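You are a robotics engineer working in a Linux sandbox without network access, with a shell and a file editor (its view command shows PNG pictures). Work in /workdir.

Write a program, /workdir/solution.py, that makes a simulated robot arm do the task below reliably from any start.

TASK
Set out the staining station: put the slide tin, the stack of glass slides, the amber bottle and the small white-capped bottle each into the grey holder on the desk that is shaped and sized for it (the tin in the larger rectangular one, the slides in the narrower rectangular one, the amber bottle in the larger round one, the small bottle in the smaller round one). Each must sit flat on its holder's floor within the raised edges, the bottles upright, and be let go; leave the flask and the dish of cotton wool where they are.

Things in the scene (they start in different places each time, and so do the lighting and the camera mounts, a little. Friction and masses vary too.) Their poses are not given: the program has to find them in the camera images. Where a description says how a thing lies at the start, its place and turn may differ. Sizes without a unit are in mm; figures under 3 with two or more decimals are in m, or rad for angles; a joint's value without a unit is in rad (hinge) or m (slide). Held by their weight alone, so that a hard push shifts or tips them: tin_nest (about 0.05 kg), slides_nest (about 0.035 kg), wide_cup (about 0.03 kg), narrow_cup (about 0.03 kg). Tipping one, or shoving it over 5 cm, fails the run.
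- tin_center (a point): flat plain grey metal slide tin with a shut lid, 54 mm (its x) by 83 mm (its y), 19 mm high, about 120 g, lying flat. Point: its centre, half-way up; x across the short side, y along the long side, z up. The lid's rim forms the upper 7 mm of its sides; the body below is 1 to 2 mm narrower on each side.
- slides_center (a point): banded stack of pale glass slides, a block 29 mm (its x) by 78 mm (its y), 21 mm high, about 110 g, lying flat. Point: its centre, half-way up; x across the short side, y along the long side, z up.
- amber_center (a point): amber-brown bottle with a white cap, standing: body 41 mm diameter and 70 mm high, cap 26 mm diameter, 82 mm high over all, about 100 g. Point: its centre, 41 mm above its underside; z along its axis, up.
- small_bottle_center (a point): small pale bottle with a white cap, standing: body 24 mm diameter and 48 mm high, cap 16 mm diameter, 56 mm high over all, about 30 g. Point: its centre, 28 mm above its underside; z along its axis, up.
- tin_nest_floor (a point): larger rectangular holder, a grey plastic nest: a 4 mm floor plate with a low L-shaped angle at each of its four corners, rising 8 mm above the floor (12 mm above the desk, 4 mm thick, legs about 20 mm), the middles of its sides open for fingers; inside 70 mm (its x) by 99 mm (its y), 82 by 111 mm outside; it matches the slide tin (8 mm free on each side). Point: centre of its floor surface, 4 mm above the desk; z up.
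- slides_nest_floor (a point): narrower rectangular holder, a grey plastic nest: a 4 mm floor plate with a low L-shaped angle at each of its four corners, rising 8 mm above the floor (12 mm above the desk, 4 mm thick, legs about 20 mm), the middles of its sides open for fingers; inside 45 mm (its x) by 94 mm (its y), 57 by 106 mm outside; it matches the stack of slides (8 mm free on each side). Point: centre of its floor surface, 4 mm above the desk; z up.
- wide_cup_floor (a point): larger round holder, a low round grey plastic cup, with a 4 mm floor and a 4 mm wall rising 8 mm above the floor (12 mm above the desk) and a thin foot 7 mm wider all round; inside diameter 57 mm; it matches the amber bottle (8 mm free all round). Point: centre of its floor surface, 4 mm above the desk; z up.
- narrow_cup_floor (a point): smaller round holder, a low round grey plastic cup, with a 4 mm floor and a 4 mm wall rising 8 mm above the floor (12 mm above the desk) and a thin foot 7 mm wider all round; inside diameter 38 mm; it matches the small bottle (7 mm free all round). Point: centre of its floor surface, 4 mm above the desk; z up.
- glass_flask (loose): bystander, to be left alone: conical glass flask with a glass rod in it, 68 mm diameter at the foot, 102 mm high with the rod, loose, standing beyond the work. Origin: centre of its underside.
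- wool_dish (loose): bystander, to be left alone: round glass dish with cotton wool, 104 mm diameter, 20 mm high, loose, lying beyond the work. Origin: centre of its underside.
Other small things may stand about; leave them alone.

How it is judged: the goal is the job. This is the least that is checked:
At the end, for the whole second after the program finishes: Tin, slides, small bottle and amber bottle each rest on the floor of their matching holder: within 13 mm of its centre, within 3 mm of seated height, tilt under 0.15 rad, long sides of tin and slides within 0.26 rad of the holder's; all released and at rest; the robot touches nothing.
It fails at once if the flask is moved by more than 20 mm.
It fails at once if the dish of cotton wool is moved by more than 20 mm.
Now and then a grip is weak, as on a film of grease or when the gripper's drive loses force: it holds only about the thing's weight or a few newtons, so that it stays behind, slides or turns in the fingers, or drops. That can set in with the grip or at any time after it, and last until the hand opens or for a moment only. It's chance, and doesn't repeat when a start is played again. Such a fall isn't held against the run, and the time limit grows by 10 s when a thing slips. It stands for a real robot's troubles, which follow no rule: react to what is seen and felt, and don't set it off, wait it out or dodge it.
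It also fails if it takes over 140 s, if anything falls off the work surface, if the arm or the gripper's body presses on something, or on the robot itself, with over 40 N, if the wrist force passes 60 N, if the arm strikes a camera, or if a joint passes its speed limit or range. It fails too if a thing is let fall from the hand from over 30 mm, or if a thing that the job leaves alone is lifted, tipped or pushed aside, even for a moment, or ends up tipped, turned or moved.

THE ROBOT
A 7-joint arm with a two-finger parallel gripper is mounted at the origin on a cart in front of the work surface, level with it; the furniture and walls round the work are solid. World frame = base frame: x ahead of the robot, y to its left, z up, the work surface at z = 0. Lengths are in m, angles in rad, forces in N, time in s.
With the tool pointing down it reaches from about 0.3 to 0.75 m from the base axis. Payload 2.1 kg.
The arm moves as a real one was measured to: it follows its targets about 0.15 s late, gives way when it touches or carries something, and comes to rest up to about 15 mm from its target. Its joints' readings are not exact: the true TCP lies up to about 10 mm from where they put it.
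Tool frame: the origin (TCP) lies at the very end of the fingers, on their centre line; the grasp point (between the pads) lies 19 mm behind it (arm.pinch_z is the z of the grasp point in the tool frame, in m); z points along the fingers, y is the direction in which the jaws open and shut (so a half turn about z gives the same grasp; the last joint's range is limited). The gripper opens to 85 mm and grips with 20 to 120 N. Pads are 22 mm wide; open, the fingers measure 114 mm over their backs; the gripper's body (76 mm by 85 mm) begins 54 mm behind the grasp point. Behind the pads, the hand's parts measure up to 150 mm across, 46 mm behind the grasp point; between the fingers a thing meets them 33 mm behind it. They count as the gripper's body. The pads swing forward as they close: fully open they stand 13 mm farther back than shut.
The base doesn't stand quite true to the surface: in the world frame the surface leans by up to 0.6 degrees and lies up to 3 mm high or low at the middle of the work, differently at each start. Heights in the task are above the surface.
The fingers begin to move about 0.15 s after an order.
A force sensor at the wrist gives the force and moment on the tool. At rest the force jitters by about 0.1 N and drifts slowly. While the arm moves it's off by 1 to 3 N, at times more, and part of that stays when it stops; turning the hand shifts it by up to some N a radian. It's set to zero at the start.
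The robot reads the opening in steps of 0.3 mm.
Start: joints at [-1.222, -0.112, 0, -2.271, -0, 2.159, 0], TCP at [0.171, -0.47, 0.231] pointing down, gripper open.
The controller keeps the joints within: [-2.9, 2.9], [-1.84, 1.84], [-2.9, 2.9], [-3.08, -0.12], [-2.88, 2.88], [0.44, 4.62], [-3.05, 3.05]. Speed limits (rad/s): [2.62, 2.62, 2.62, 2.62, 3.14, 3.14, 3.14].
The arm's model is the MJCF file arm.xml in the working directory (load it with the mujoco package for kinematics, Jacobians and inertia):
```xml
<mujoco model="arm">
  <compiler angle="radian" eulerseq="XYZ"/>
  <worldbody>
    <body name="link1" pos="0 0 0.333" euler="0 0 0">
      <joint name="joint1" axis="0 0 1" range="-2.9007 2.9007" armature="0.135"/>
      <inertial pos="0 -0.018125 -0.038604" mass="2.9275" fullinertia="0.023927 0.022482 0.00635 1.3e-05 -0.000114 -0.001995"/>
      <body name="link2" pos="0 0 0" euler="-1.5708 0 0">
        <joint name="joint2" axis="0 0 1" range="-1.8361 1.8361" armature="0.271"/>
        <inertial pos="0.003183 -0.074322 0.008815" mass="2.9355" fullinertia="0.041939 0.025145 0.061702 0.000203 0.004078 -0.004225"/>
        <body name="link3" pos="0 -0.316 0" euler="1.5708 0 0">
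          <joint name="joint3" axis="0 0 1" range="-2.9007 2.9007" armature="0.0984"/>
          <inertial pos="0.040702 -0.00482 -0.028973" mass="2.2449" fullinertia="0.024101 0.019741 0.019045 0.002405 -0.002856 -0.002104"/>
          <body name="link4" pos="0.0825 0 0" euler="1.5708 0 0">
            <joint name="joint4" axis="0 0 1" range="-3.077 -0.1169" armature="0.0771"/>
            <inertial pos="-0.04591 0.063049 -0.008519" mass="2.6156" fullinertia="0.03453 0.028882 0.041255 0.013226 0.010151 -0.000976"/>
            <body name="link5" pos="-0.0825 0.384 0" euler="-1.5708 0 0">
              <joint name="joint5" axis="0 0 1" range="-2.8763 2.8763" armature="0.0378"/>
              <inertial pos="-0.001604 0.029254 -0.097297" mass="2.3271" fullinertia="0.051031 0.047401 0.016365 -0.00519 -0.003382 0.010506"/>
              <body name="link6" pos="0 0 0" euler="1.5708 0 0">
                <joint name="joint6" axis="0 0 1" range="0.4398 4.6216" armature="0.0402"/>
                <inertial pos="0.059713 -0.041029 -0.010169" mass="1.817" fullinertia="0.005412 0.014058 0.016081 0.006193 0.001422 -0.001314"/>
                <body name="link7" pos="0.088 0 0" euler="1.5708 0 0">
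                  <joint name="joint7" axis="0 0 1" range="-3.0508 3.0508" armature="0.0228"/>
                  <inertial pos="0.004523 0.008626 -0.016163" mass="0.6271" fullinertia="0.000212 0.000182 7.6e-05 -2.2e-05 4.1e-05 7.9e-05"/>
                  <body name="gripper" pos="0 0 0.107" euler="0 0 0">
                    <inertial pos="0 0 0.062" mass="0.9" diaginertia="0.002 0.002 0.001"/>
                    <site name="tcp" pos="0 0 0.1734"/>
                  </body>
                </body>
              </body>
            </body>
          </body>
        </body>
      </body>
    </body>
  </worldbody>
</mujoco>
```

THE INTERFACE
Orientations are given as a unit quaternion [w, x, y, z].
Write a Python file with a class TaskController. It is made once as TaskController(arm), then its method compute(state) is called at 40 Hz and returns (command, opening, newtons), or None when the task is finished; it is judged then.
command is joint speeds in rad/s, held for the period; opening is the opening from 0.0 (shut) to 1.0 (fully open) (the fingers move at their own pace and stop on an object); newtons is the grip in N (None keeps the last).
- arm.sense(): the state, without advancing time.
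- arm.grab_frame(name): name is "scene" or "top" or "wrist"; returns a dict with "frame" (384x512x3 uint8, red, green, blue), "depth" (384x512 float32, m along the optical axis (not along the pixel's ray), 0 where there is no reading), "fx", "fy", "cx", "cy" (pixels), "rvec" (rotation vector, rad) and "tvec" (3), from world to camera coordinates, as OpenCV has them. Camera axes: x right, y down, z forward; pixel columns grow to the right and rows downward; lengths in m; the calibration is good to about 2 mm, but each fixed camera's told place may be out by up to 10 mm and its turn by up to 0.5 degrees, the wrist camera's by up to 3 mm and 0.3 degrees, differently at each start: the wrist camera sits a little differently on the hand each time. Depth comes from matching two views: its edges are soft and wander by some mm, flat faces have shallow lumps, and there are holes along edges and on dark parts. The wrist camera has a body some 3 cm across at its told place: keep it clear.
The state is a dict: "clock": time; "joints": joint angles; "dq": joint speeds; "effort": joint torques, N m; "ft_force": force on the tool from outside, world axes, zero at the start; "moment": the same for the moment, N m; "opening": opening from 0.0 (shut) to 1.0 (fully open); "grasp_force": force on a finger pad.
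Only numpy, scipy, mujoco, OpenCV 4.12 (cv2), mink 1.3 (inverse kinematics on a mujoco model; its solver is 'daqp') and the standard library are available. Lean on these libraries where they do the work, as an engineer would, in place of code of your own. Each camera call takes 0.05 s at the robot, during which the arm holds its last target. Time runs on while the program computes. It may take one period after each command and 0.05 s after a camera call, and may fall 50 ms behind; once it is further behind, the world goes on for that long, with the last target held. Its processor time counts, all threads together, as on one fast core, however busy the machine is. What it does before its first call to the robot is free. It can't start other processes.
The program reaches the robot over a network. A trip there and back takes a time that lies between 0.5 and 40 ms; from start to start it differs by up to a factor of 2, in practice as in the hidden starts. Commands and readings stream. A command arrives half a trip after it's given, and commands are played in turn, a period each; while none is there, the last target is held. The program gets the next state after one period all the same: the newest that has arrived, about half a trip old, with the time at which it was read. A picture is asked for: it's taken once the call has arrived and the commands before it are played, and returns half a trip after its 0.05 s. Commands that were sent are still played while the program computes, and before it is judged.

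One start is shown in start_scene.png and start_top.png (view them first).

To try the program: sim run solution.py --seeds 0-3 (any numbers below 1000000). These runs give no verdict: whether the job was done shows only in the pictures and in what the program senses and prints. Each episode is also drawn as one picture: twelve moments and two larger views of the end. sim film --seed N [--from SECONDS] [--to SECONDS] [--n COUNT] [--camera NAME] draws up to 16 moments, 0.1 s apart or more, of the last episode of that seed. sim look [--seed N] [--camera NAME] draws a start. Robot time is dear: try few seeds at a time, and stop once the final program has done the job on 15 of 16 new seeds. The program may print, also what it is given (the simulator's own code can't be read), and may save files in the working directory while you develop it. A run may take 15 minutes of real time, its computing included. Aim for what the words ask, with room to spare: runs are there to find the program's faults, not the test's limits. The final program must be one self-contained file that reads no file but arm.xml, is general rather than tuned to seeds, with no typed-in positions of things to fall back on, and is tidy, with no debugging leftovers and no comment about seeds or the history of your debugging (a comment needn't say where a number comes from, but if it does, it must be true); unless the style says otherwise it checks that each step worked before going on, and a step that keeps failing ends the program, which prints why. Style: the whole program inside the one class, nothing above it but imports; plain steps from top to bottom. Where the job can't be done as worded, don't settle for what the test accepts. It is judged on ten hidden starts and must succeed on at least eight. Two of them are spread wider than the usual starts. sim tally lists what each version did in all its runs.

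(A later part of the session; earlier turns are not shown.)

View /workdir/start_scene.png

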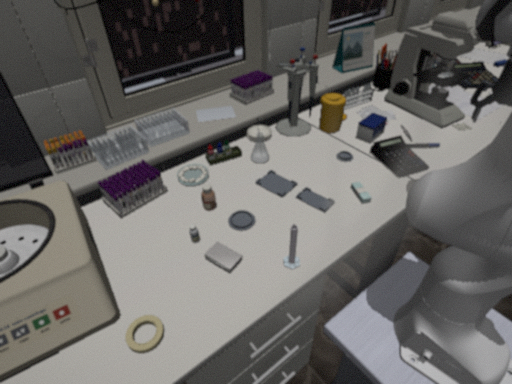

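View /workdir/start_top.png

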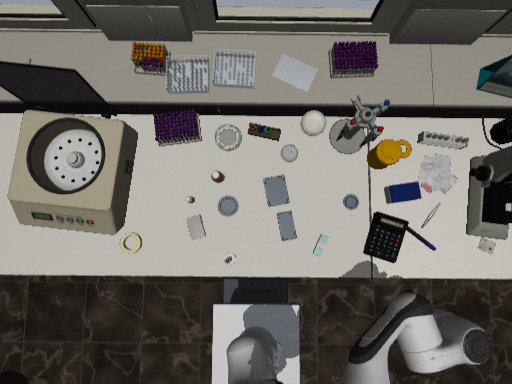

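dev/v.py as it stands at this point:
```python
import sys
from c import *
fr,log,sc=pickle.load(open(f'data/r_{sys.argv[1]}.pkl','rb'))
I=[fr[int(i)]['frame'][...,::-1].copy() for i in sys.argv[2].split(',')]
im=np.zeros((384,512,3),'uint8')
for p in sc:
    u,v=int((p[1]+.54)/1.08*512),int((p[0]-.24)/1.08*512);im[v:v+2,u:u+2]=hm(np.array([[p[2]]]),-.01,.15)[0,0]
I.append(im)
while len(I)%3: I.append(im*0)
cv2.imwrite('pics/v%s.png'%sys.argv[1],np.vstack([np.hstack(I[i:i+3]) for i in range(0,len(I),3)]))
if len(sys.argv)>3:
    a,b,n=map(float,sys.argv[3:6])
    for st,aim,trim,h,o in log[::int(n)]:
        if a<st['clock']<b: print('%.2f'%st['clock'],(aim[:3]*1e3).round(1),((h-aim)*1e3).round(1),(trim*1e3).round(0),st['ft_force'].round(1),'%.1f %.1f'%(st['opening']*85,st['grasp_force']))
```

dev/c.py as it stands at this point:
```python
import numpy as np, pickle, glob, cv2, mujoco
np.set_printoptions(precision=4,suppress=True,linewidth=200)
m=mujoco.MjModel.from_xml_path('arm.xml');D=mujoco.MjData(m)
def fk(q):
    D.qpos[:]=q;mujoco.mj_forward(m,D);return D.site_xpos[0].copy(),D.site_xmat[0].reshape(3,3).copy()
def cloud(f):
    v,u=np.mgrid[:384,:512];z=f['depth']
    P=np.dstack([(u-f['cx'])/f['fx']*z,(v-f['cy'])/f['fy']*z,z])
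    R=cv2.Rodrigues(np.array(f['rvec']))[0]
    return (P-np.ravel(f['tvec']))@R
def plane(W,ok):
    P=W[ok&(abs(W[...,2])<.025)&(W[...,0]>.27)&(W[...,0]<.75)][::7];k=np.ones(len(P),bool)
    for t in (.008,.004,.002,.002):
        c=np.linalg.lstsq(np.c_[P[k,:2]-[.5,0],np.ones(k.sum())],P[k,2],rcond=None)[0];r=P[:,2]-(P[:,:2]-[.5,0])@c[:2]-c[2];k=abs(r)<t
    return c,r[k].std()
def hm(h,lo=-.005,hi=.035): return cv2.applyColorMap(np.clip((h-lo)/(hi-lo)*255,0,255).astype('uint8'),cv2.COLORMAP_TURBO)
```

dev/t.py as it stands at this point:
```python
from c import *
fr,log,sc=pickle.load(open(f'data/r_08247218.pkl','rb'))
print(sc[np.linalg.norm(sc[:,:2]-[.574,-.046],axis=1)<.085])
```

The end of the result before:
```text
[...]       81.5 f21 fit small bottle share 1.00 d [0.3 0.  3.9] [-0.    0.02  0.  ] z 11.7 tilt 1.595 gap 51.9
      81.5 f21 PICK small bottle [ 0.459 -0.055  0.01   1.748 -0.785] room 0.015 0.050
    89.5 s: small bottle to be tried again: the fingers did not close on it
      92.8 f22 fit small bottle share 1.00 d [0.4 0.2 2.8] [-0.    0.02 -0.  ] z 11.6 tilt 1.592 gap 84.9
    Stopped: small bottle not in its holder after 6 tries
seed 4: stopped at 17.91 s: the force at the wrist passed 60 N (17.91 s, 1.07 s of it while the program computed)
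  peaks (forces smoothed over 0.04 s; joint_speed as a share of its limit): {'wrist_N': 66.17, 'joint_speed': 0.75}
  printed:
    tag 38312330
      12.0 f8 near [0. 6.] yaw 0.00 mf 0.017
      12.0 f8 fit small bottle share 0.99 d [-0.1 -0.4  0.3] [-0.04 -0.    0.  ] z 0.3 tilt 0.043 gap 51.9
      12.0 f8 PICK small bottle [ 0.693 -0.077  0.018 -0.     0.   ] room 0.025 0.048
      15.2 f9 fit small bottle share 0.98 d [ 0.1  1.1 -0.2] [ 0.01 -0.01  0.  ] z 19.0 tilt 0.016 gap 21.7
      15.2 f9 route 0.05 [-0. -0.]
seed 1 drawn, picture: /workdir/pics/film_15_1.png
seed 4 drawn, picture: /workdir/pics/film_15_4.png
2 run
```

```bash
cd /workdir; python dev/v.py 38289839 11,12,14,15,17 27.5 31 4;python dev/v.py 38289839 11,12,14,15,17 55 60 6; sim film --seed 4 --from 16.5 --to 17.9 --n 8
```

View /workdir/pics/v38289839.png

View /workdir/pics/film_15_4.png

```text
27.51 [ 434.7 -137.3   70. ] [-1.8 -0.4  0.6  1.   2.1] [-1.  1.  7. -5. 17.] [-2.2  1.7  1.1] 51.9 0.0
27.61 [ 434.7 -137.3   70. ] [-1.1  0.7  0.8  3.4  1.4] [-0.  1.  7. -5. 17.] [-1.8  3.1  1.7] 51.9 0.0
27.71 [ 434.7 -137.3   70. ] [-0.9  1.2  0.8  4.3  1.1] [-0.  1.  6. -7. 16.] [-2.2  2.7  1.3] 51.9 0.0
27.81 [ 434.7 -136.9   69.6] [-1.   0.3  1.2  3.1  1.1] [ 0.  1.  6. -8. 16.] [-2.7  2.7  1.6] 51.9 0.0
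27.91 [ 434.7 -135.5   68.2] [-1.2 -1.5  2.6  2.1  1.2] [ 1.  0.  6. -8. 16.] [-2.4  2.8  1.2] 51.9 0.0
28.01 [ 434.7 -132.4   65.1] [-0.5 -4.5  4.6  0.7  3.6] [ 1.  1.  6. -9. 15.] [-1.6  2.   2.1] 51.9 0.0
28.11 [ 434.7 -127.7   60.4] [-0.1 -6.7  6.1 -2.6  4.7] [ 1.  1.  6. -8. 14.] [-1.4  2.8  2. ] 51.9 0.0
28.21 [ 434.7 -121.5   54.3] [-0.3 -7.7  7.1 -3.8  4.1] [ 1.  1.  6. -7. 12.] [-2.3  3.1  1.5] 51.9 0.0
28.31 [ 434.8 -114.3   47. ] [-0.4 -8.3  7.7 -2.8  3.1] [ 1.  1.  6. -6. 11.] [-2.2  2.3  1.2] 51.9 0.0
28.41 [ 434.8 -106.6   39.3] [-0.3 -8.7  8.  -1.7  2.3] [ 1.  1.  6. -6. 11.] [-2.3  1.6  0.6] 51.9 0.0
28.51 [434.8 -98.9  31.6] [-0.2 -8.5  7.7 -1.2  1.7] [ 1.  1.  6. -5. 10.] [-0.4  2.7  2.8] 51.9 0.0
28.61 [434.9 -91.9  24.6] [-0.2 -7.9  6.9 -1.   1.2] [ 1.  1.  6. -5. 10.] [-2.   1.8  1.5] 51.9 0.0
28.71 [434.9 -86.   18.7] [-0.2 -6.6  5.7 -0.8  0.9] [ 1.  1.  6. -5.  9.] [-2.9  2.2  1.1] 51.9 0.0
28.81 [434.9 -81.7  14.4] [-0.2 -5.1  4.1 -0.6  0.6] [ 1.  1.  6. -5.  9.] [-1.3  3.2  1.3] 51.9 0.0
28.91 [434.9 -79.1  11.8] [-0.1 -3.4  2.5 -0.5  0.4] [ 1.  1.  6. -4.  9.] [-2.2  2.5  1.1] 51.9 0.0
29.01 [434.9 -78.   10.7] [-0.  -2.   1.1 -0.4  0.1] [ 1.  1.  6. -4.  9.] [-1.5  3.3  1.4] 51.9 0.0
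29.11 [434.9 -77.8  10.5] [ 0.1 -1.1  0.4 -0.5 -0.2] [ 1.  1.  6. -4.  9.] [-1.8  3.   0.8] 51.9 0.0
29.21 [434.9 -77.8  10.5] [ 0.2 -1.   0.4 -0.4 -0.3] [ 1.  1.  6. -4.  9.] [-1.9  2.9  1. ] 51.9 0.0
29.31 [434.9 -77.8  10.5] [ 0.2 -0.9  0.4 -0.3 -0.3] [ 1.  1.  6. -4.  9.] [-2.   2.7  1.5] 51.9 0.0
29.41 [434.9 -77.8  10.5] [ 0.2 -0.8  0.4  0.1 -0.3] [ 1.  2.  6. -4.  9.] [-2.1  3.2  1.2] 51.9 0.0
29.51 [434.9 -77.8  10.5] [ 0.2 -0.5  0.4  0.6 -0.4] [ 1.  2.  6. -4.  9.] [-2.   3.   1.3] 51.9 0.0
29.61 [434.9 -77.8  10.5] [ 0.3 -0.5  0.4  0.8 -0.3] [ 1.  2.  6. -4.  9.] [-1.9  2.7  1.6] 51.9 0.0
29.71 [434.9 -77.8  10.5] [ 0.2 -0.5  0.4  0.8 -0.3] [ 1.  2.  6. -4.  9.] [-1.8  2.9  1.4] 38.7 0.0
29.81 [434.9 -77.8  10.5] [ 0.3 -0.5  0.4  0.8 -0.3] [ 1.  2.  6. -4.  9.] [-2.2  2.8  1.3] 23.8 0.2
29.91 [434.9 -77.8  10.5] [ 0.3 -0.5  0.4  0.7 -0.3] [ 1.  2.  6. -4.  9.] [-2.3  2.8  4.3] 20.4 38.4
30.01 [434.9 -77.8  10.5] [ 0.3 -0.5  0.4  0.8 -0.3] [ 1.  2.  6. -4.  9.] [-2.1  2.1  5.1] 19.7 40.8
30.11 [434.9 -77.8  10.5] [ 0.2 -0.4  0.4  0.8 -0.3] [ 1.  2.  6. -4.  9.] [-2.7  2.4  1.5] 19.0 38.9
30.21 [434.9 -77.8  10.5] [ 0.2 -0.5  0.4  0.8 -0.3] [ 0.  2.  6. -4.  9.] [-2.5  2.8  0.7] 19.0 39.0
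30.31 [434.9 -77.8  14.1] [ 0.3 -0.5 -3.2  0.8 -0.3] [ 0.  2.  6. -4.  9.] [-2.3  2.8  1.1] 19.0 39.0
30.41 [434.9 -77.8  22.8] [  0.5  -0.5 -10.9   0.8   0.3] [ 0.  2.  6. -4.  9.] [-1.4  3.3 -0.6] 19.0 39.0
30.51 [434.9 -77.8  29.5] [  1.1   0.2 -10.4   0.7  -0.5] [ 0.  2.  6. -5.  9.] [-2.   2.1  0.1] 19.0 39.0
30.61 [434.9 -77.8  30.5] [ 1.5  0.8 -2.2  0.6  0.1] [-0.  2.  6. -5.  9.] [-1.7  2.9  3.1] 19.0 39.0
30.71 [434.9 -77.8  30.5] [1.1 1.  0.8 0.2 1.5] [-0.  2.  6. -5.  9.] [-3.1  2.8  1.9] 19.0 39.0
30.81 [434.9 -77.8  30.5] [ 0.7  1.3  3.9 -0.1 -4.9] [-0.  2.  6. -5. 10.] [-2.4  2.7  1. ] 19.0 39.0
30.96 [434.9 -77.8  29.6] [ 0.7  1.2  4.9 -0.2 -4.9] [-1.  1.  6. -5. 11.] [-2.   2.8  0.7] 19.0 39.0
55.07 [ 456.1 -119.4   70. ] [ -0.3 -14.3  -0.3   1.8   4.5] [ 11.  20.  10.  49. -19.] [-2.1  2.7  1. ] 51.9 0.0
55.22 [ 456.1 -119.4   70. ] [ -0.3 -14.4  -0.3   1.8   4.4] [ 11.  20.  10.  48. -21.] [-2.4  3.   1.1] 51.9 0.0
55.37 [ 456.1 -119.4   70. ] [ -0.4 -14.5  -0.3   1.5   4.4] [ 11.  20.  10.  47. -23.] [-2.3  3.   0.8] 51.9 0.0
55.52 [ 456.1 -119.4   70. ] [ -0.5 -14.6  -0.2   1.3   3.9] [ 12.  20.  11.  47. -25.] [-2.   3.   1.1] 51.9 0.0
55.67 [ 456.1 -119.4   70. ] [ -0.6 -14.6  -0.2   1.3   3.3] [ 12.  20.  11.  46. -26.] [-2.3  3.   1.2] 51.9 0.0
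55.82 [ 456.1 -119.4   70. ] [ -0.3 -14.7  -0.3   1.2   3.3] [ 12.  20.  11.  46. -28.] [-2.1  2.7  0.8] 51.9 0.0
55.97 [ 456.1 -118.8   69.4] [ -0.2 -15.3   0.3   0.8   2.8] [ 12.  20.  11.  45. -29.] [-2.4  3.   1.2] 51.9 0.0
56.12 [ 455.7 -115.5   66.1] [  0.8 -17.8   3.2  -3.4  -0.8] [ 12.  20.  11.  46. -30.] [-1.8  2.5  1.2] 51.9 0.0
56.27 [ 455.  -108.5   59. ] [  1.4 -21.    6.8  -5.6  -8.6] [ 12.  20.  11.  48. -27.] [-2.   1.6  0.9] 51.9 0.0
56.42 [454.  -98.4  48.9] [  2.2 -22.7   8.2  -2.6  -8.2] [ 12.  20.  11.  50. -23.] [-1.7  1.   1.9] 51.9 0.0
56.57 [452.8 -86.9  37.3] [  3.1 -23.    8.3  -0.   -3.4] [ 12.  20.  11.  50. -21.] [-2.5  1.1  0.3] 51.9 0.0
56.72 [451.7 -75.9  26.2] [  3.6 -22.6   7.5   0.4  -0.2] [ 12.  20.  11.  50. -20.] [-1.2  3.2  1. ] 51.9 0.0
56.87 [450.9 -67.2  17.5] [  3.9 -21.3   5.6   0.1   0.9] [ 12.  20.  11.  50. -20.] [-1.9  3.8  2.6] 51.9 0.0
57.02 [450.3 -62.   12.3] [  4.  -19.2   3.1   0.2   1.1] [ 12.  20.  11.  50. -21.] [-2.3  2.8  1.3] 51.9 0.0
57.17 [450.2 -60.3  10.6] [  4.2 -17.1   1.    0.3   0.9] [ 11.  20.  11.  50. -21.] [-2.4  3.   0.8] 51.9 0.0
57.32 [450.1 -60.2  10.5] [  2.8 -16.2   0.    1.   -0.2] [  9.  20.  11.  50. -21.] [-1.9  3.   0.6] 51.9 0.0
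57.47 [450.1 -60.2  10.5] [  1.5 -15.5  -0.5   1.4  -1.7] [  9.  20.  11.  49. -21.] [-2.3  2.4  1.6] 51.9 0.0
57.62 [450.1 -60.2  10.5] [  0.9 -15.2  -0.5   1.4  -2.2] [  8.  20.  11.  48. -20.] [-2.4  2.8  1.7] 51.9 0.0
57.77 [450.1 -60.2  10.5] [  0.6 -15.1   0.    1.3  -2.1] [  8.  20.  11.  48. -19.] [-1.9  3.1  1.5] 51.9 0.0
57.92 [450.1 -60.2  10.5] [  0.4 -15.    0.1   1.2  -2.1] [  8.  20.  11.  47. -18.] [-2.   3.2  1.5] 51.9 0.0
58.07 [450.1 -60.2  10.5] [  0.3 -15.1  -0.1   0.9  -1.5] [  7.  20.  11.  47. -17.] [-2.3  3.   1.5] 51.9 0.0
58.22 [450.1 -60.2  10.5] [  0.3 -15.1  -0.1   0.9  -1.6] [  7.  20.  11.  46. -17.] [-2.4  3.   1.6] 51.9 0.0
58.37 [450.1 -60.2  10.5] [  0.3 -15.1  -0.1   0.9  -1.6] [  7.  20.  11.  46. -16.] [-2.1  3.   2. ] 51.9 0.0
58.52 [450.1 -60.2  10.5] [  0.1 -15.   -0.1   0.9  -1.7] [  7.  20.  11.  45. -15.] [-2.3  2.9  1.6] 51.9 0.0
58.67 [450.1 -60.2  10.5] [  0.1 -15.   -0.2   0.9  -1.7] [  7.  20.  11.  45. -14.] [-2.4  2.7  1.4] 51.9 0.0
58.82 [450.1 -60.2  10.5] [  0.1 -15.   -0.1   0.9  -1.7] [  7.  20.  11.  45. -14.] [-2.   2.9  1.3] 51.9 0.0
58.97 [450.1 -60.2  10.5] [  0.1 -14.9   0.    0.9  -1.7] [  7.  20.  11.  44. -13.] [-2.1  3.   1.4] 51.9 0.0
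59.12 [450.1 -60.2  10.5] [  0.  -14.9   0.    0.9  -1.7] [  7.  20.  11.  44. -13.] [-2.3  2.7  1. ] 46.2 0.0
59.27 [450.1 -60.2  10.5] [  0.  -14.9   0.    0.9  -1.6] [  7.  20.  11.  44. -13.] [-2.6  2.9  1.4] 23.8 0.1
59.42 [450.1 -60.2  10.5] [  0.  -14.9   0.1   0.9  -1.7] [  7.  20.  11.  44. -13.] [-2.3  2.7  2.1] 12.6 37.0
59.57 [450.1 -60.2  10.5] [  0.  -15.    0.1   0.8  -1.6] [  7.  20.  11.  44. -13.] [-2.1  2.5  2.4] 12.6 37.0
59.72 [450.1 -60.2  10.5] [  0.  -14.9   0.1   0.9  -1.6] [  7.  20.  11.  44. -13.] [-2.4  3.1  1.4] 18.3 0.0
59.87 [450.1 -60.2  10.5] [  0.  -14.9   0.1   0.8  -1.6] [  7.  20.  11.  44. -13.] [-2.   3.   1.1] 40.4 0.0
picture: /workdir/pics/part_0_4.png
```

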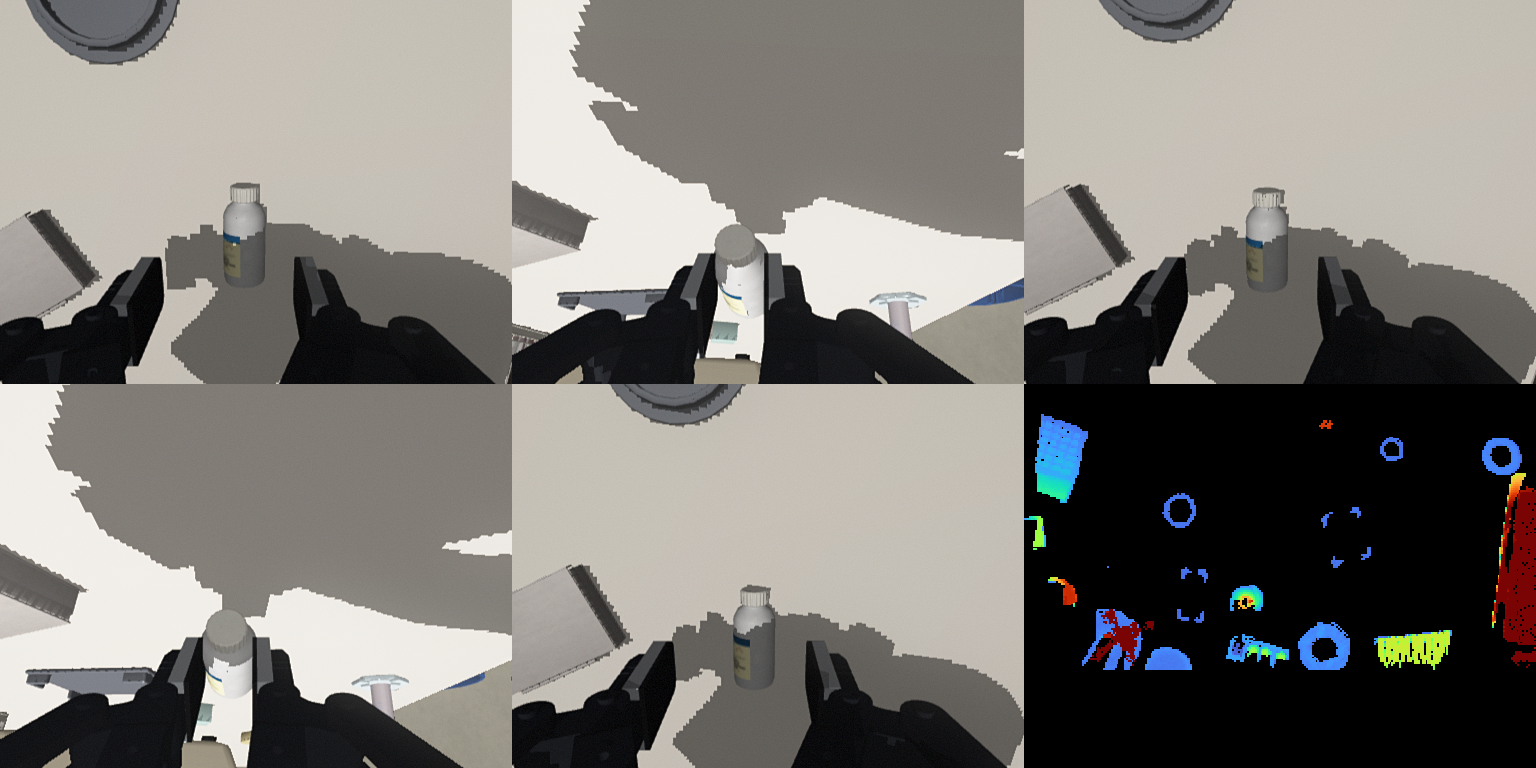

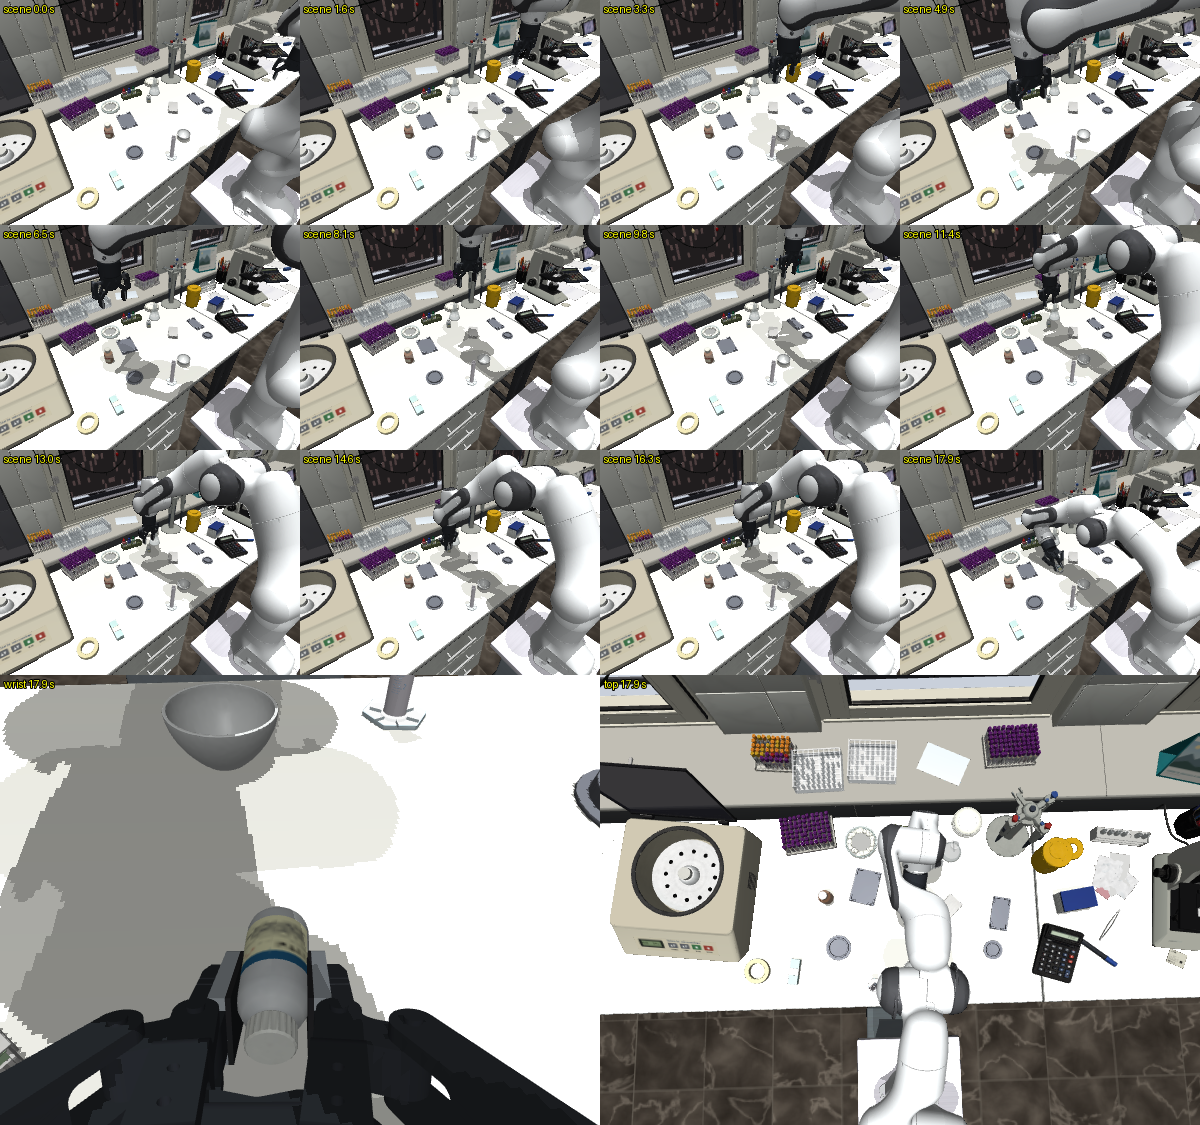

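```bash
cd /workdir; cat > dev/t.py <<'E'
from c import *
fr,log,sc=pickle.load(open(f'data/r_38289839.pkl','rb'))
for st,aim,trim,h,o in log[::10]:
    if 25<st['clock']<56: print('%.2f'%st['clock'],aim.round(3),((h-aim)*1e3).round(0),(trim*1e3).round(0),st['joints'].round(2),abs(st['dq']).max().round(2))
E
python dev/t.py
```

```text
25.01 [ 0.436 -0.084  0.215  1.573  0.   ] [-1. -1.  5. -2. -2.] [ -1.   1.   7. -15.  18.] [-0.17 -0.28 -0.01 -2.46 -0.02  2.19 -1.74] 0.04
25.26 [ 0.436 -0.084  0.167  1.573  0.   ] [-1.  0. 29. -4. -3.] [ -0.   1.   7. -11.  20.] [-0.17 -0.24 -0.01 -2.5  -0.02  2.25 -1.74] 0.66
25.51 [ 0.436 -0.084  0.098  1.573  0.   ] [-1.  0. 24. -4.  1.] [ 1.  1.  7. -9. 21.] [-0.17 -0.1  -0.01 -2.57 -0.03  2.47 -1.73] 0.88
25.76 [ 0.436 -0.084  0.07   1.573  0.   ] [ 1.  0.  0. -0.  1.] [ 0.  1.  7. -7. 20.] [-0.17  0.03 -0.01 -2.58 -0.04  2.62 -1.72] 0.23
26.01 [ 0.436 -0.084  0.07   1.573  0.   ] [ 3.  0. -1. -0.  1.] [-0.  1.  7. -7. 20.] [-0.17  0.04 -0.01 -2.58 -0.04  2.63 -1.72] 0.01
26.41 [ 0.436 -0.085  0.07   1.573 -0.024] [ 2.  1. -0. -2. 30.] [-2.  1.  7. -7. 17.] [-0.18  0.04 -0.01 -2.59 -0.03  2.63 -1.73] 0.12
26.66 [ 0.436 -0.096  0.07   1.571 -0.188] [ -2.   6.   0.  -6. 102.] [-2.  1.  7. -2. 17.] [-0.22  0.04 -0.01 -2.57  0.14  2.59 -1.91] 1.44
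26.91 [ 0.435 -0.115  0.07   1.569 -0.464] [ -1.   9.   3.   2. 123.] [-2.  1.  7. -0. 17.] [-0.35  0.1  -0.01 -2.46  0.47  2.39 -2.31] 1.39
27.16 [ 0.435 -0.131  0.07   1.567 -0.7  ] [-1.  6.  3.  4. 79.] [-2.  1.  7. -3. 17.] [-0.52  0.25 -0.02 -2.29  0.62  2.11 -2.55] 0.99
27.41 [ 0.435 -0.137  0.07   1.567 -0.784] [-2.  1.  1.  2. 13.] [-1.  1.  7. -4. 17.] [-0.6   0.36 -0.01 -2.17  0.66  1.95 -2.62] 0.26
27.66 [ 0.435 -0.137  0.07   1.567 -0.785] [-1.  1.  1.  4.  1.] [-0.  1.  6. -6. 17.] [-0.61  0.37 -0.01 -2.16  0.66  1.93 -2.62] 0.01
27.91 [ 0.435 -0.135  0.068  1.567 -0.785] [-1. -2.  3.  2.  1.] [ 1.  0.  6. -8. 16.] [-0.61  0.37 -0.01 -2.16  0.66  1.93 -2.62] 0.01
28.16 [ 0.435 -0.125  0.058  1.567 -0.785] [-0. -7.  7. -4.  5.] [ 1.  1.  6. -8. 13.] [-0.6   0.38 -0.01 -2.17  0.67  1.96 -2.62] 0.14
28.41 [ 0.435 -0.107  0.039  1.567 -0.785] [-0. -9.  8. -2.  2.] [ 1.  1.  6. -6. 11.] [-0.58  0.4  -0.   -2.2   0.7   2.   -2.64] 0.2
28.66 [ 0.435 -0.089  0.021  1.567 -0.785] [-0. -7.  6. -1.  1.] [ 1.  1.  6. -5.  9.] [-0.54  0.42  0.   -2.23  0.74  2.05 -2.66] 0.18
28.91 [ 0.435 -0.079  0.012  1.567 -0.785] [-0. -3.  2. -0.  0.] [ 1.  1.  6. -4.  9.] [-0.51  0.45  0.   -2.24  0.78  2.09 -2.68] 0.09
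29.16 [ 0.435 -0.078  0.011  1.567 -0.785] [ 0. -1.  0. -0. -0.] [ 1.  1.  6. -4.  9.] [-0.5   0.45  0.   -2.24  0.79  2.09 -2.69] 0.0
29.41 [ 0.435 -0.078  0.011  1.567 -0.785] [ 0. -1.  0.  0. -0.] [ 1.  2.  6. -4.  9.] [-0.5   0.45  0.   -2.24  0.79  2.09 -2.69] 0.01
29.66 [ 0.435 -0.078  0.011  1.567 -0.785] [ 0. -0.  0.  1. -0.] [ 1.  2.  6. -4.  9.] [-0.5   0.45  0.   -2.24  0.79  2.09 -2.69] 0.0
29.91 [ 0.435 -0.078  0.011  1.567 -0.785] [ 0. -1.  0.  1. -0.] [ 1.  2.  6. -4.  9.] [-0.5   0.45  0.   -2.24  0.79  2.09 -2.69] 0.0
30.16 [ 0.435 -0.078  0.011  1.567 -0.785] [ 0. -0.  0.  1. -0.] [ 1.  2.  6. -4.  9.] [-0.5   0.45  0.   -2.24  0.79  2.09 -2.69] 0.0
30.41 [ 0.435 -0.078  0.023  1.567 -0.785] [  0.  -1. -11.   1.   0.] [ 0.  2.  6. -4.  9.] [-0.5   0.45  0.   -2.24  0.79  2.09 -2.69] 0.09
30.66 [ 0.435 -0.078  0.031  1.567 -0.785] [1. 1. 0. 0. 1.] [-0.  2.  6. -5.  9.] [-0.5   0.4   0.   -2.26  0.78  2.07 -2.66] 0.09
30.96 [ 0.435 -0.078  0.03   1.567 -0.785] [ 1.  1.  5. -0. -5.] [-1.  1.  6. -5. 11.] [-0.5   0.4   0.   -2.26  0.78  2.07 -2.66] 0.0
31.21 [ 0.435 -0.078  0.018  1.567 -0.785] [-1.  0. 10. -1. -0.] [-1.  1.  6. -4. 14.] [-0.5   0.41  0.   -2.26  0.78  2.08 -2.67] 0.13
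31.46 [ 0.435 -0.078  0.011  1.567 -0.785] [-1. -1.  4. -1. -1.] [ 1.  1.  6. -4. 14.] [-0.5   0.45  0.   -2.25  0.79  2.1  -2.69] 0.1
31.71 [ 0.435 -0.078  0.011  1.567 -0.785] [ 0. -0.  3.  1. -1.] [ 1.  1.  6. -4. 15.] [-0.5   0.45  0.   -2.25  0.79  2.1  -2.69] 0.0
31.96 [ 0.435 -0.078  0.011  1.567 -0.785] [ 0. -0.  3.  1. -1.] [ 1.  1.  6. -4. 15.] [-0.5   0.45  0.   -2.25  0.79  2.1  -2.69] 0.0
32.21 [ 0.435 -0.078  0.011  1.567 -0.785] [ 0. -0.  3.  1. -1.] [ 1.  2.  6. -4. 15.] [-0.5   0.45  0.   -2.25  0.79  2.1  -2.69] 0.0
32.46 [ 0.435 -0.091  0.024  1.567 -0.785] [ 1. 10. -9.  0.  1.] [ 1.  2.  5. -4. 16.] [-0.5   0.45  0.   -2.24  0.78  2.1  -2.69] 0.11
32.71 [ 0.435 -0.122  0.055  1.567 -0.785] [  1.  13. -12.  -1.   1.] [ 1.  2.  5. -5. 15.] [-0.56  0.41 -0.01 -2.21  0.72  2.03 -2.66] 0.41
32.96 [ 0.435 -0.14   0.073  1.567 -0.785] [ 1.  3. -1. -1. -1.] [ 1.  2.  5. -4. 15.] [-0.61  0.38 -0.01 -2.16  0.66  1.94 -2.62] 0.18
33.21 [ 0.435 -0.141  0.078  1.567 -0.785] [ 0.  1. -3.  2. -1.] [ 0.  2.  3. -4. 15.] [-0.62  0.38 -0.01 -2.15  0.65  1.93 -2.62] 0.02
33.46 [ 0.435 -0.141  0.128  1.567 -0.785] [  1.   0. -31.   1.  -2.] [-0.  2.  3. -5. 16.] [-0.62  0.33 -0.01 -2.15  0.64  1.9  -2.59] 0.47
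33.71 [ 0.435 -0.141  0.197  1.567 -0.785] [ -0.  -0. -22.  -1.   1.] [-1.  2.  3. -5. 17.] [-0.63  0.18 -0.01 -2.14  0.61  1.76 -2.5 ] 0.54
33.96 [ 0.435 -0.141  0.22   1.567 -0.785] [-1.  1.  1. -2.  2.] [-0.  1.  3. -4. 15.] [-0.64  0.11 -0.01 -2.11  0.59  1.68 -2.45] 0.11
34.21 [ 0.435 -0.141  0.22   1.541 -0.775] [ -1.   1.  -1.  24. -12.] [ 1.  1.  2. -3. 15.] [-0.64  0.12 -0.01 -2.11  0.59  1.68 -2.45] 0.07
34.46 [ 0.435 -0.141  0.22   1.372 -0.704] [  1.  -2.  -1. 101. -47.] [ 0.  2.  3. -3. 15.] [-0.64  0.06 -0.01 -2.17  0.62  1.75 -2.39] 0.62
34.71 [ 0.435 -0.141  0.22   1.029 -0.561] [  1.  -1.   1. 164. -83.] [-1.  3.  3. -3. 15.] [-0.61 -0.12 -0.   -2.37  0.66  1.99 -2.17] 1.37
34.96 [ 0.435 -0.141  0.22   0.58  -0.373] [   1.    2.    2.  199. -111.] [-1.  2.  2. -3. 15.] [-0.53 -0.32  0.04 -2.58  0.61  2.32 -1.68] 2.31
35.21 [ 0.435 -0.141  0.22   0.145 -0.191] [  -3.  -12.    6.  178. -125.] [-0.  6. -1. -3. 15.] [-0.9  -0.43  0.49 -2.61  0.54  2.39 -1.12] 2.2
35.46 [ 0.435 -0.141  0.22  -0.167 -0.061] [ -3.   1.  -3. 136. -70.] [ 2. 10. -3. -3. 15.] [-1.03 -0.39  0.7  -2.52  0.34  2.29 -0.54] 2.31
35.71 [ 0.435 -0.141  0.22  -0.3   -0.005] [ -0.  -6.  -1.  -5. -31.] [ 3. 12. -1. -3. 15.] [-0.76 -0.25  0.42 -2.43  0.13  2.2  -0.12] 0.82
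35.96 [ 0.435 -0.141  0.22  -0.313  0.   ] [  0.   1.  -3. -33. -12.] [ 3. 14.  0.  6. 20.] [-0.59 -0.22  0.27 -2.41  0.08  2.18 -0.03] 0.54
36.21 [ 0.435 -0.141  0.22  -0.313  0.   ] [ -0.   0.  -1. -17. -13.] [ 3. 14.  0.  6. 20.] [-0.49 -0.22  0.17 -2.41  0.05  2.18 -0.02] 0.34
36.58 [ 0.435 -0.14   0.22  -0.303  0.   ] [ -0.   1.  -5. -26.  20.] [ 3. 13.  3. 13. 11.] [-0.41 -0.22  0.09 -2.41  0.03  2.18 -0.01] 0.09
36.83 [ 0.435 -0.136  0.22  -0.168  0.   ] [ -0.  -3.  -1. -98.   6.] [ 2. 13.  5. 13.  2.] [-0.37 -0.23  0.05 -2.42  0.02  2.19 -0.06] 0.51
37.08 [ 0.437 -0.125  0.22   0.169  0.   ] [  -1.   -5.   -1. -176.   -2.] [ 2. 13.  5. 13.  1.] [-0.32 -0.24  0.02 -2.43  0.01  2.19 -0.29] 1.32
37.33 [ 0.44  -0.109  0.22   0.646  0.   ] [   0.   -6.   -1. -209.  -11.] [ 2. 13.  5. 13.  7.] [-0.26 -0.24  0.   -2.43  0.01  2.19 -0.7 ] 1.81
37.58 [ 0.442 -0.092  0.22   1.13   0.   ] [   1.   -5.   -2. -183.  -11.] [ 2. 13.  5. 13. 16.] [-0.2  -0.24 -0.01 -2.43 -0.01  2.19 -1.16] 1.75
37.83 [ 0.444 -0.08   0.22   1.485  0.   ] [   0.   -3.   -2. -111.   -6.] [ 2. 13.  5. 13. 22.] [-0.16 -0.24 -0.02 -2.43 -0.02  2.19 -1.54] 1.24
38.08 [ 0.445 -0.075  0.22   1.64   0.   ] [  0.  -0.  -2. -31.  -4.] [ 2. 13.  5. 13. 25.] [-0.13 -0.25 -0.03 -2.44 -0.03  2.19 -1.75] 0.46
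38.33 [ 0.445 -0.075  0.219  1.655  0.   ] [ 1.  0. -0. -2. -3.] [ 2. 12.  6. 13. 28.] [-0.13 -0.25 -0.03 -2.44 -0.03  2.19 -1.79] 0.01
38.58 [ 0.445 -0.075  0.187  1.655  0.   ] [-1.  0. 23. -4. -2.] [ 2. 12.  6. 15. 30.] [-0.13 -0.24 -0.03 -2.46 -0.03  2.22 -1.79] 0.43
38.83 [ 0.445 -0.075  0.116  1.655  0.   ] [-1. -0. 28. -5.  4.] [ 2. 12.  6. 18. 28.] [-0.13 -0.13 -0.03 -2.53 -0.04  2.4  -1.78] 0.91
39.08 [ 0.445 -0.075  0.073  1.655  0.   ] [ 1. -1.  7. -1.  5.] [ 2. 12.  6. 20. 25.] [-0.13  0.02 -0.03 -2.56 -0.04  2.59 -1.78] 0.45
39.33 [ 0.445 -0.075  0.07   1.655  0.   ] [ 2. -1. -2. -1.  5.] [ 2. 12.  7. 21. 23.] [-0.13  0.06 -0.03 -2.56 -0.04  2.62 -1.78] 0.05
39.73 [ 0.445 -0.075  0.07   1.655 -0.006] [ 2. -1. -0. -1. 20.] [ 1. 13.  7. 21. 18.] [-0.13  0.05 -0.03 -2.56 -0.04  2.62 -1.78] 0.01
39.98 [ 0.445 -0.083  0.07   1.653 -0.122] [-2.  5. -1. -7. 84.] [ 0. 13.  7. 25. 18.] [-0.15  0.05 -0.03 -2.56  0.05  2.6  -1.87] 1.02
40.23 [ 0.446 -0.101  0.07   1.65  -0.378] [ -3.   7.   2.   0. 128.] [ 0. 13.  7. 29. 18.] [-0.25  0.1  -0.04 -2.47  0.36  2.45 -2.24] 1.51
40.48 [ 0.448 -0.119  0.07   1.647 -0.643] [ -4.   5.   2.   5. 105.] [ 0. 13.  7. 27. 18.] [-0.42  0.24 -0.04 -2.29  0.56  2.16 -2.51] 1.15
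40.73 [ 0.448 -0.128  0.07   1.646 -0.775] [-5. -0. -0.  4. 40.] [ 0. 13.  7. 24. 18.] [-0.52  0.38 -0.04 -2.13  0.62  1.94 -2.61] 0.5
40.98 [ 0.448 -0.128  0.07   1.646 -0.785] [-3. -1. -0.  4. 13.] [ 4. 15.  7. 22. 14.] [-0.54  0.41 -0.04 -2.1   0.63  1.9  -2.63] 0.05
41.23 [ 0.448 -0.128  0.069  1.646 -0.785] [-1. -1.  1.  2. 11.] [ 5. 16.  7. 19.  5.] [-0.54  0.41 -0.04 -2.1   0.63  1.9  -2.63] 0.02
41.48 [ 0.448 -0.12   0.062  1.646 -0.785] [-0. -6.  5. -3.  2.] [ 5. 16.  7. 20. -0.] [-0.54  0.42 -0.04 -2.1   0.64  1.9  -2.63] 0.06
41.73 [ 0.446 -0.103  0.045  1.646 -0.785] [ 0. -9.  7. -1.  1.] [ 5. 16.  7. 22. -1.] [-0.52  0.43 -0.03 -2.12  0.66  1.94 -2.64] 0.21
41.98 [ 0.445 -0.085  0.026  1.646 -0.785] [ 1. -8.  7. -0.  2.] [ 5. 16.  7. 22. -2.] [-0.48  0.46 -0.03 -2.15  0.7   1.99 -2.65] 0.2
42.23 [ 0.444 -0.072  0.014  1.646 -0.785] [ 1. -5.  3. -0.  1.] [ 5. 16.  7. 22. -3.] [-0.45  0.48 -0.03 -2.17  0.73  2.03 -2.67] 0.12
42.48 [ 0.444 -0.069  0.011  1.646 -0.785] [ 1. -2. -0. -0.  0.] [ 5. 16.  7. 22. -4.] [-0.44  0.49 -0.03 -2.18  0.75  2.05 -2.68] 0.02
42.73 [ 0.444 -0.069  0.011  1.646 -0.785] [ 1. -1. -1. -0. -0.] [ 4. 17.  8. 22. -4.] [-0.44  0.49 -0.03 -2.18  0.75  2.05 -2.68] 0.01
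42.98 [ 0.444 -0.069  0.011  1.646 -0.785] [ 0. -0. -1.  1. -1.] [ 4. 18.  8. 22. -3.] [-0.44  0.49 -0.03 -2.18  0.75  2.05 -2.68] 0.0
43.23 [ 0.444 -0.069  0.011  1.646 -0.785] [ 0. -0. -1.  1. -1.] [ 4. 18.  8. 22. -3.] [-0.44  0.49 -0.03 -2.18  0.75  2.05 -2.68] 0.02
43.48 [ 0.444 -0.069  0.011  1.646 -0.785] [ 0. -0. -1.  1. -1.] [ 4. 18.  8. 22. -3.] [-0.44  0.49 -0.03 -2.18  0.75  2.05 -2.68] 0.0
43.73 [ 0.444 -0.069  0.021  1.646 -0.785] [  1.  -1. -10.   1.  -0.] [ 4. 18.  8. 22. -3.] [-0.44  0.48 -0.03 -2.18  0.75  2.05 -2.68] 0.06
43.98 [ 0.444 -0.069  0.031  1.646 -0.785] [ 2.  1. -0. -0. -0.] [ 3. 18.  8. 21. -3.] [-0.44  0.43 -0.03 -2.2   0.74  2.03 -2.66] 0.14
44.27 [ 0.444 -0.069  0.03   1.646 -0.785] [ 1.  2.  5. -1. -6.] [ 3. 17.  8. 22. -1.] [-0.44  0.43 -0.03 -2.2   0.74  2.03 -2.66] 0.0
44.52 [ 0.444 -0.069  0.02   1.646 -0.785] [-0.  0. 10. -2. -1.] [ 2. 16.  8. 23.  2.] [-0.44  0.44 -0.03 -2.2   0.74  2.04 -2.66] 0.11
44.77 [ 0.444 -0.069  0.011  1.646 -0.785] [-2. -1.  4.  0.  0.] [ 4. 17.  8. 23.  2.] [-0.44  0.47 -0.03 -2.19  0.75  2.06 -2.68] 0.12
45.02 [ 0.444 -0.069  0.011  1.646 -0.785] [ 0. -1.  3.  1. -0.] [ 4. 17.  8. 23.  2.] [-0.44  0.48 -0.03 -2.19  0.75  2.06 -2.68] 0.01
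45.27 [ 0.444 -0.069  0.011  1.646 -0.785] [ 0. -1.  3.  2. -0.] [ 4. 17.  8. 23.  2.] [-0.44  0.48 -0.03 -2.19  0.75  2.06 -2.68] 0.0
45.52 [ 0.444 -0.069  0.011  1.646 -0.785] [ 0. -1.  3.  2. -0.] [ 4. 17.  8. 22.  2.] [-0.44  0.48 -0.03 -2.19  0.75  2.06 -2.68] 0.0
45.77 [ 0.445 -0.08   0.022  1.646 -0.785] [ 0.  9. -8.  0.  1.] [ 4. 17.  7. 21.  2.] [-0.44  0.48 -0.03 -2.19  0.75  2.06 -2.68] 0.06
46.02 [ 0.447 -0.111  0.053  1.646 -0.785] [ -0.  14. -13.  -1.  -1.] [ 4. 17.  7. 21.  2.] [-0.48  0.45 -0.04 -2.15  0.7   1.99 -2.66] 0.41
46.27 [ 0.448 -0.13   0.071  1.646 -0.785] [-1.  4. -1. -2. -2.] [ 4. 17.  7. 23.  3.] [-0.54  0.42 -0.04 -2.1   0.64  1.9  -2.63] 0.19
46.52 [ 0.448 -0.13   0.077  1.646 -0.785] [-1.  1. -3.  2. -2.] [ 4. 17.  5. 22.  5.] [-0.54  0.42 -0.04 -2.09  0.63  1.89 -2.62] 0.01
46.77 [ 0.448 -0.13   0.128  1.646 -0.785] [  1.   1. -31.  -0.  -3.] [ 4. 16.  5. 22.  6.] [-0.55  0.37 -0.04 -2.09  0.62  1.86 -2.6 ] 0.46
47.02 [ 0.448 -0.13   0.196  1.646 -0.785] [  1.   0. -21.  -2.  -2.] [ 4. 16.  5. 23.  8.] [-0.56  0.23 -0.04 -2.07  0.59  1.72 -2.51] 0.53
47.27 [ 0.448 -0.13   0.22   1.646 -0.785] [-1.  1.  2. -2. -1.] [ 4. 15.  5. 25.  9.] [-0.57  0.16 -0.04 -2.04  0.58  1.64 -2.46] 0.11
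47.52 [ 0.448 -0.13   0.22   1.621 -0.775] [ -1.   1.   0.  22. -13.] [ 4. 15.  3. 26. 11.] [-0.57  0.17 -0.04 -2.04  0.58  1.64 -2.46] 0.09
47.77 [ 0.448 -0.13   0.22   1.459 -0.709] [  2.  -1.  -1.  98. -44.] [ 4. 15.  4. 26. 11.] [-0.57  0.12 -0.04 -2.1   0.6   1.72 -2.41] 0.59
48.02 [ 0.448 -0.13   0.22   1.125 -0.573] [  1.  -1.   2. 159. -86.] [ 3. 16.  3. 26. 11.] [-0.55 -0.06 -0.04 -2.3   0.65  1.95 -2.21] 1.24
48.27 [ 0.448 -0.13   0.22   0.681 -0.393] [   1.    3.    2.  193. -118.] [ 2. 15.  1. 26. 11.] [-0.46 -0.26 -0.01 -2.53  0.62  2.29 -1.76] 2.25
48.52 [ 0.448 -0.13   0.22   0.238 -0.212] [  -2.  -12.    9.  180. -144.] [ 2. 18. -2. 26. 11.] [-0.77 -0.37  0.38 -2.59  0.53  2.41 -1.19] 2.17
48.77 [ 0.448 -0.13   0.22  -0.096 -0.076] [ -3.  -1.   0. 145. -92.] [ 4. 20. -7. 26. 11.] [-0.99 -0.37  0.68 -2.52  0.37  2.32 -0.62] 2.36
49.02 [ 0.448 -0.13   0.22  -0.258 -0.01 ] [ -1. -10.  -4.   6. -45.] [ 6. 20. -4. 26. 11.] [-0.73 -0.22  0.41 -2.42  0.12  2.23 -0.14] 0.96
49.27 [ 0.448 -0.13   0.22  -0.283  0.   ] [  0.  -8.  -4. -39. -18.] [ 6. 20. -1. 35. 19.] [-0.55 -0.18  0.24 -2.38  0.07  2.19 -0.03] 0.55
49.52 [ 0.448 -0.13   0.22  -0.283  0.   ] [ -0.  -7.  -2. -22. -15.] [ 6. 20. -1. 35. 19.] [-0.44 -0.18  0.14 -2.38  0.04  2.18 -0.03] 0.36
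49.92 [ 0.448 -0.13   0.22  -0.28   0.   ] [ -0.  -7.  -6. -23.  17.] [ 6. 20.  1. 41. 13.] [-0.35 -0.18  0.05 -2.38  0.03  2.18 -0.02] 0.06
50.17 [ 0.449 -0.127  0.22  -0.185  0.   ] [  0.  -9.  -2. -79.   8.] [ 6. 20.  4. 44.  3.] [-0.32 -0.19  0.02 -2.38  0.02  2.18 -0.05] 0.35
50.42 [ 0.449 -0.118  0.22   0.105  0.   ] [  -1.  -12.   -1. -161.   -2.] [ 6. 20.  4. 44.  1.] [-0.27 -0.2  -0.01 -2.39  0.01  2.19 -0.24] 1.15
50.67 [ 0.45  -0.103  0.22   0.554  0.   ] [   1.  -13.   -2. -205.  -12.] [ 6. 20.  4. 44.  7.] [-0.22 -0.2  -0.04 -2.39  0.01  2.19 -0.61] 1.73
50.92 [ 0.451 -0.087  0.22   1.044  0.   ] [   3.  -13.   -2. -194.  -15.] [ 6. 20.  4. 44. 18.] [-0.17 -0.2  -0.05 -2.39 -0.01  2.18 -1.06] 1.8
51.17 [ 0.452 -0.074  0.22   1.44   0.   ] [   2.  -11.   -3. -133.   -9.] [ 6. 20.  4. 44. 27.] [-0.12 -0.21 -0.06 -2.4  -0.03  2.18 -1.47] 1.39
51.42 [ 0.452 -0.067  0.22   1.649  0.   ] [  2.  -8.  -2. -52.  -5.] [ 5. 20.  5. 44. 32.] [-0.09 -0.22 -0.07 -2.41 -0.04  2.19 -1.73] 0.67
51.67 [ 0.452 -0.066  0.22   1.689  0.   ] [ 1. -6. -1. -3. -3.] [ 4. 20.  6. 44. 35.] [-0.08 -0.23 -0.07 -2.42 -0.04  2.19 -1.81] 0.03
51.92 [ 0.452 -0.066  0.202  1.689  0.   ] [-0. -6. 15. -3. -3.] [ 3. 20.  6. 46. 37.] [-0.08 -0.23 -0.07 -2.42 -0.04  2.2  -1.81] 0.17
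52.17 [ 0.452 -0.066  0.138  1.689  0.   ] [-1. -6. 30. -7.  5.] [ 4. 20.  6. 50. 36.] [-0.08 -0.16 -0.07 -2.49 -0.05  2.34 -1.8 ] 0.86
52.42 [ 0.452 -0.066  0.08   1.689  0.   ] [ 0. -8. 14. -3. 11.] [ 4. 20.  6. 53. 30.] [-0.08  0.   -0.07 -2.54 -0.05  2.55 -1.79] 0.64
52.67 [ 0.452 -0.066  0.07   1.689  0.   ] [  1. -10.  -3.  -4.  11.] [ 4. 20.  7. 55. 22.] [-0.09  0.07 -0.07 -2.54 -0.05  2.62 -1.8 ] 0.06
53.07 [ 0.452 -0.066  0.07   1.689 -0.   ] [  2. -10.   0.  -4.  18.] [ 3. 20.  7. 56. 20.] [-0.09  0.07 -0.07 -2.54 -0.05  2.62 -1.8 ] 0.0
53.32 [ 0.452 -0.071  0.07   1.687 -0.07 ] [-1. -6. -1. -3. 62.] [ 2. 20.  7. 59. 16.] [-0.1   0.07 -0.07 -2.54  0.    2.61 -1.85] 0.6
53.57 [ 0.454 -0.086  0.07   1.682 -0.293] [ -4.  -3.   2.   1. 124.] [ 2. 20.  7. 62. 16.] [-0.17  0.09 -0.07 -2.48  0.26  2.5  -2.14] 1.52
53.82 [ 0.455 -0.105  0.07   1.676 -0.572] [ -5.  -4.   2.   7. 124.] [ 2. 20.  7. 61. 16.] [-0.32  0.21 -0.08 -2.31  0.51  2.23 -2.46] 1.22
54.07 [ 0.456 -0.117  0.07   1.672 -0.753] [-8. -9. -1.  8. 71.] [ 2. 20.  7. 57. 16.] [-0.45  0.37 -0.08 -2.14  0.6   1.97 -2.6 ] 0.73
54.32 [ 0.456 -0.119  0.07   1.672 -0.785] [ -7. -13.  -3.   4.  25.] [ 6. 20.  8. 53. 13.] [-0.49  0.43 -0.08 -2.07  0.61  1.88 -2.63] 0.1
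54.57 [ 0.456 -0.119  0.07   1.672 -0.785] [ -2. -14.  -0.   3.  20.] [ 9. 20.  9. 50. -6.] [-0.49  0.44 -0.08 -2.05  0.62  1.87 -2.62] 0.06
54.82 [ 0.456 -0.119  0.07   1.672 -0.785] [ -1. -14.  -1.  -0.   7.] [ 11.  20.  10.  50. -15.] [-0.5   0.45 -0.08 -2.04  0.62  1.86 -2.62] 0.05
55.07 [ 0.456 -0.119  0.07   1.672 -0.785] [ -0. -14.  -0.   2.   4.] [ 11.  20.  10.  49. -19.] [-0.5   0.45 -0.08 -2.03  0.62  1.85 -2.62] 0.0
55.32 [ 0.456 -0.119  0.07   1.672 -0.785] [ -0. -14.  -0.   2.   4.] [ 11.  20.  10.  48. -22.] [-0.5   0.45 -0.08 -2.03  0.62  1.85 -2.62] 0.0
55.57 [ 0.456 -0.119  0.07   1.672 -0.785] [ -1. -15.  -0.   1.   4.] [ 12.  20.  11.  46. -25.] [-0.5   0.45 -0.08 -2.03  0.62  1.85 -2.62] 0.01
55.82 [ 0.456 -0.119  0.07   1.672 -0.785] [ -0. -15.  -0.   1.   3.] [ 12.  20.  11.  46. -28.] [-0.5   0.45 -0.08 -2.03  0.62  1.85 -2.62] 0.01
```

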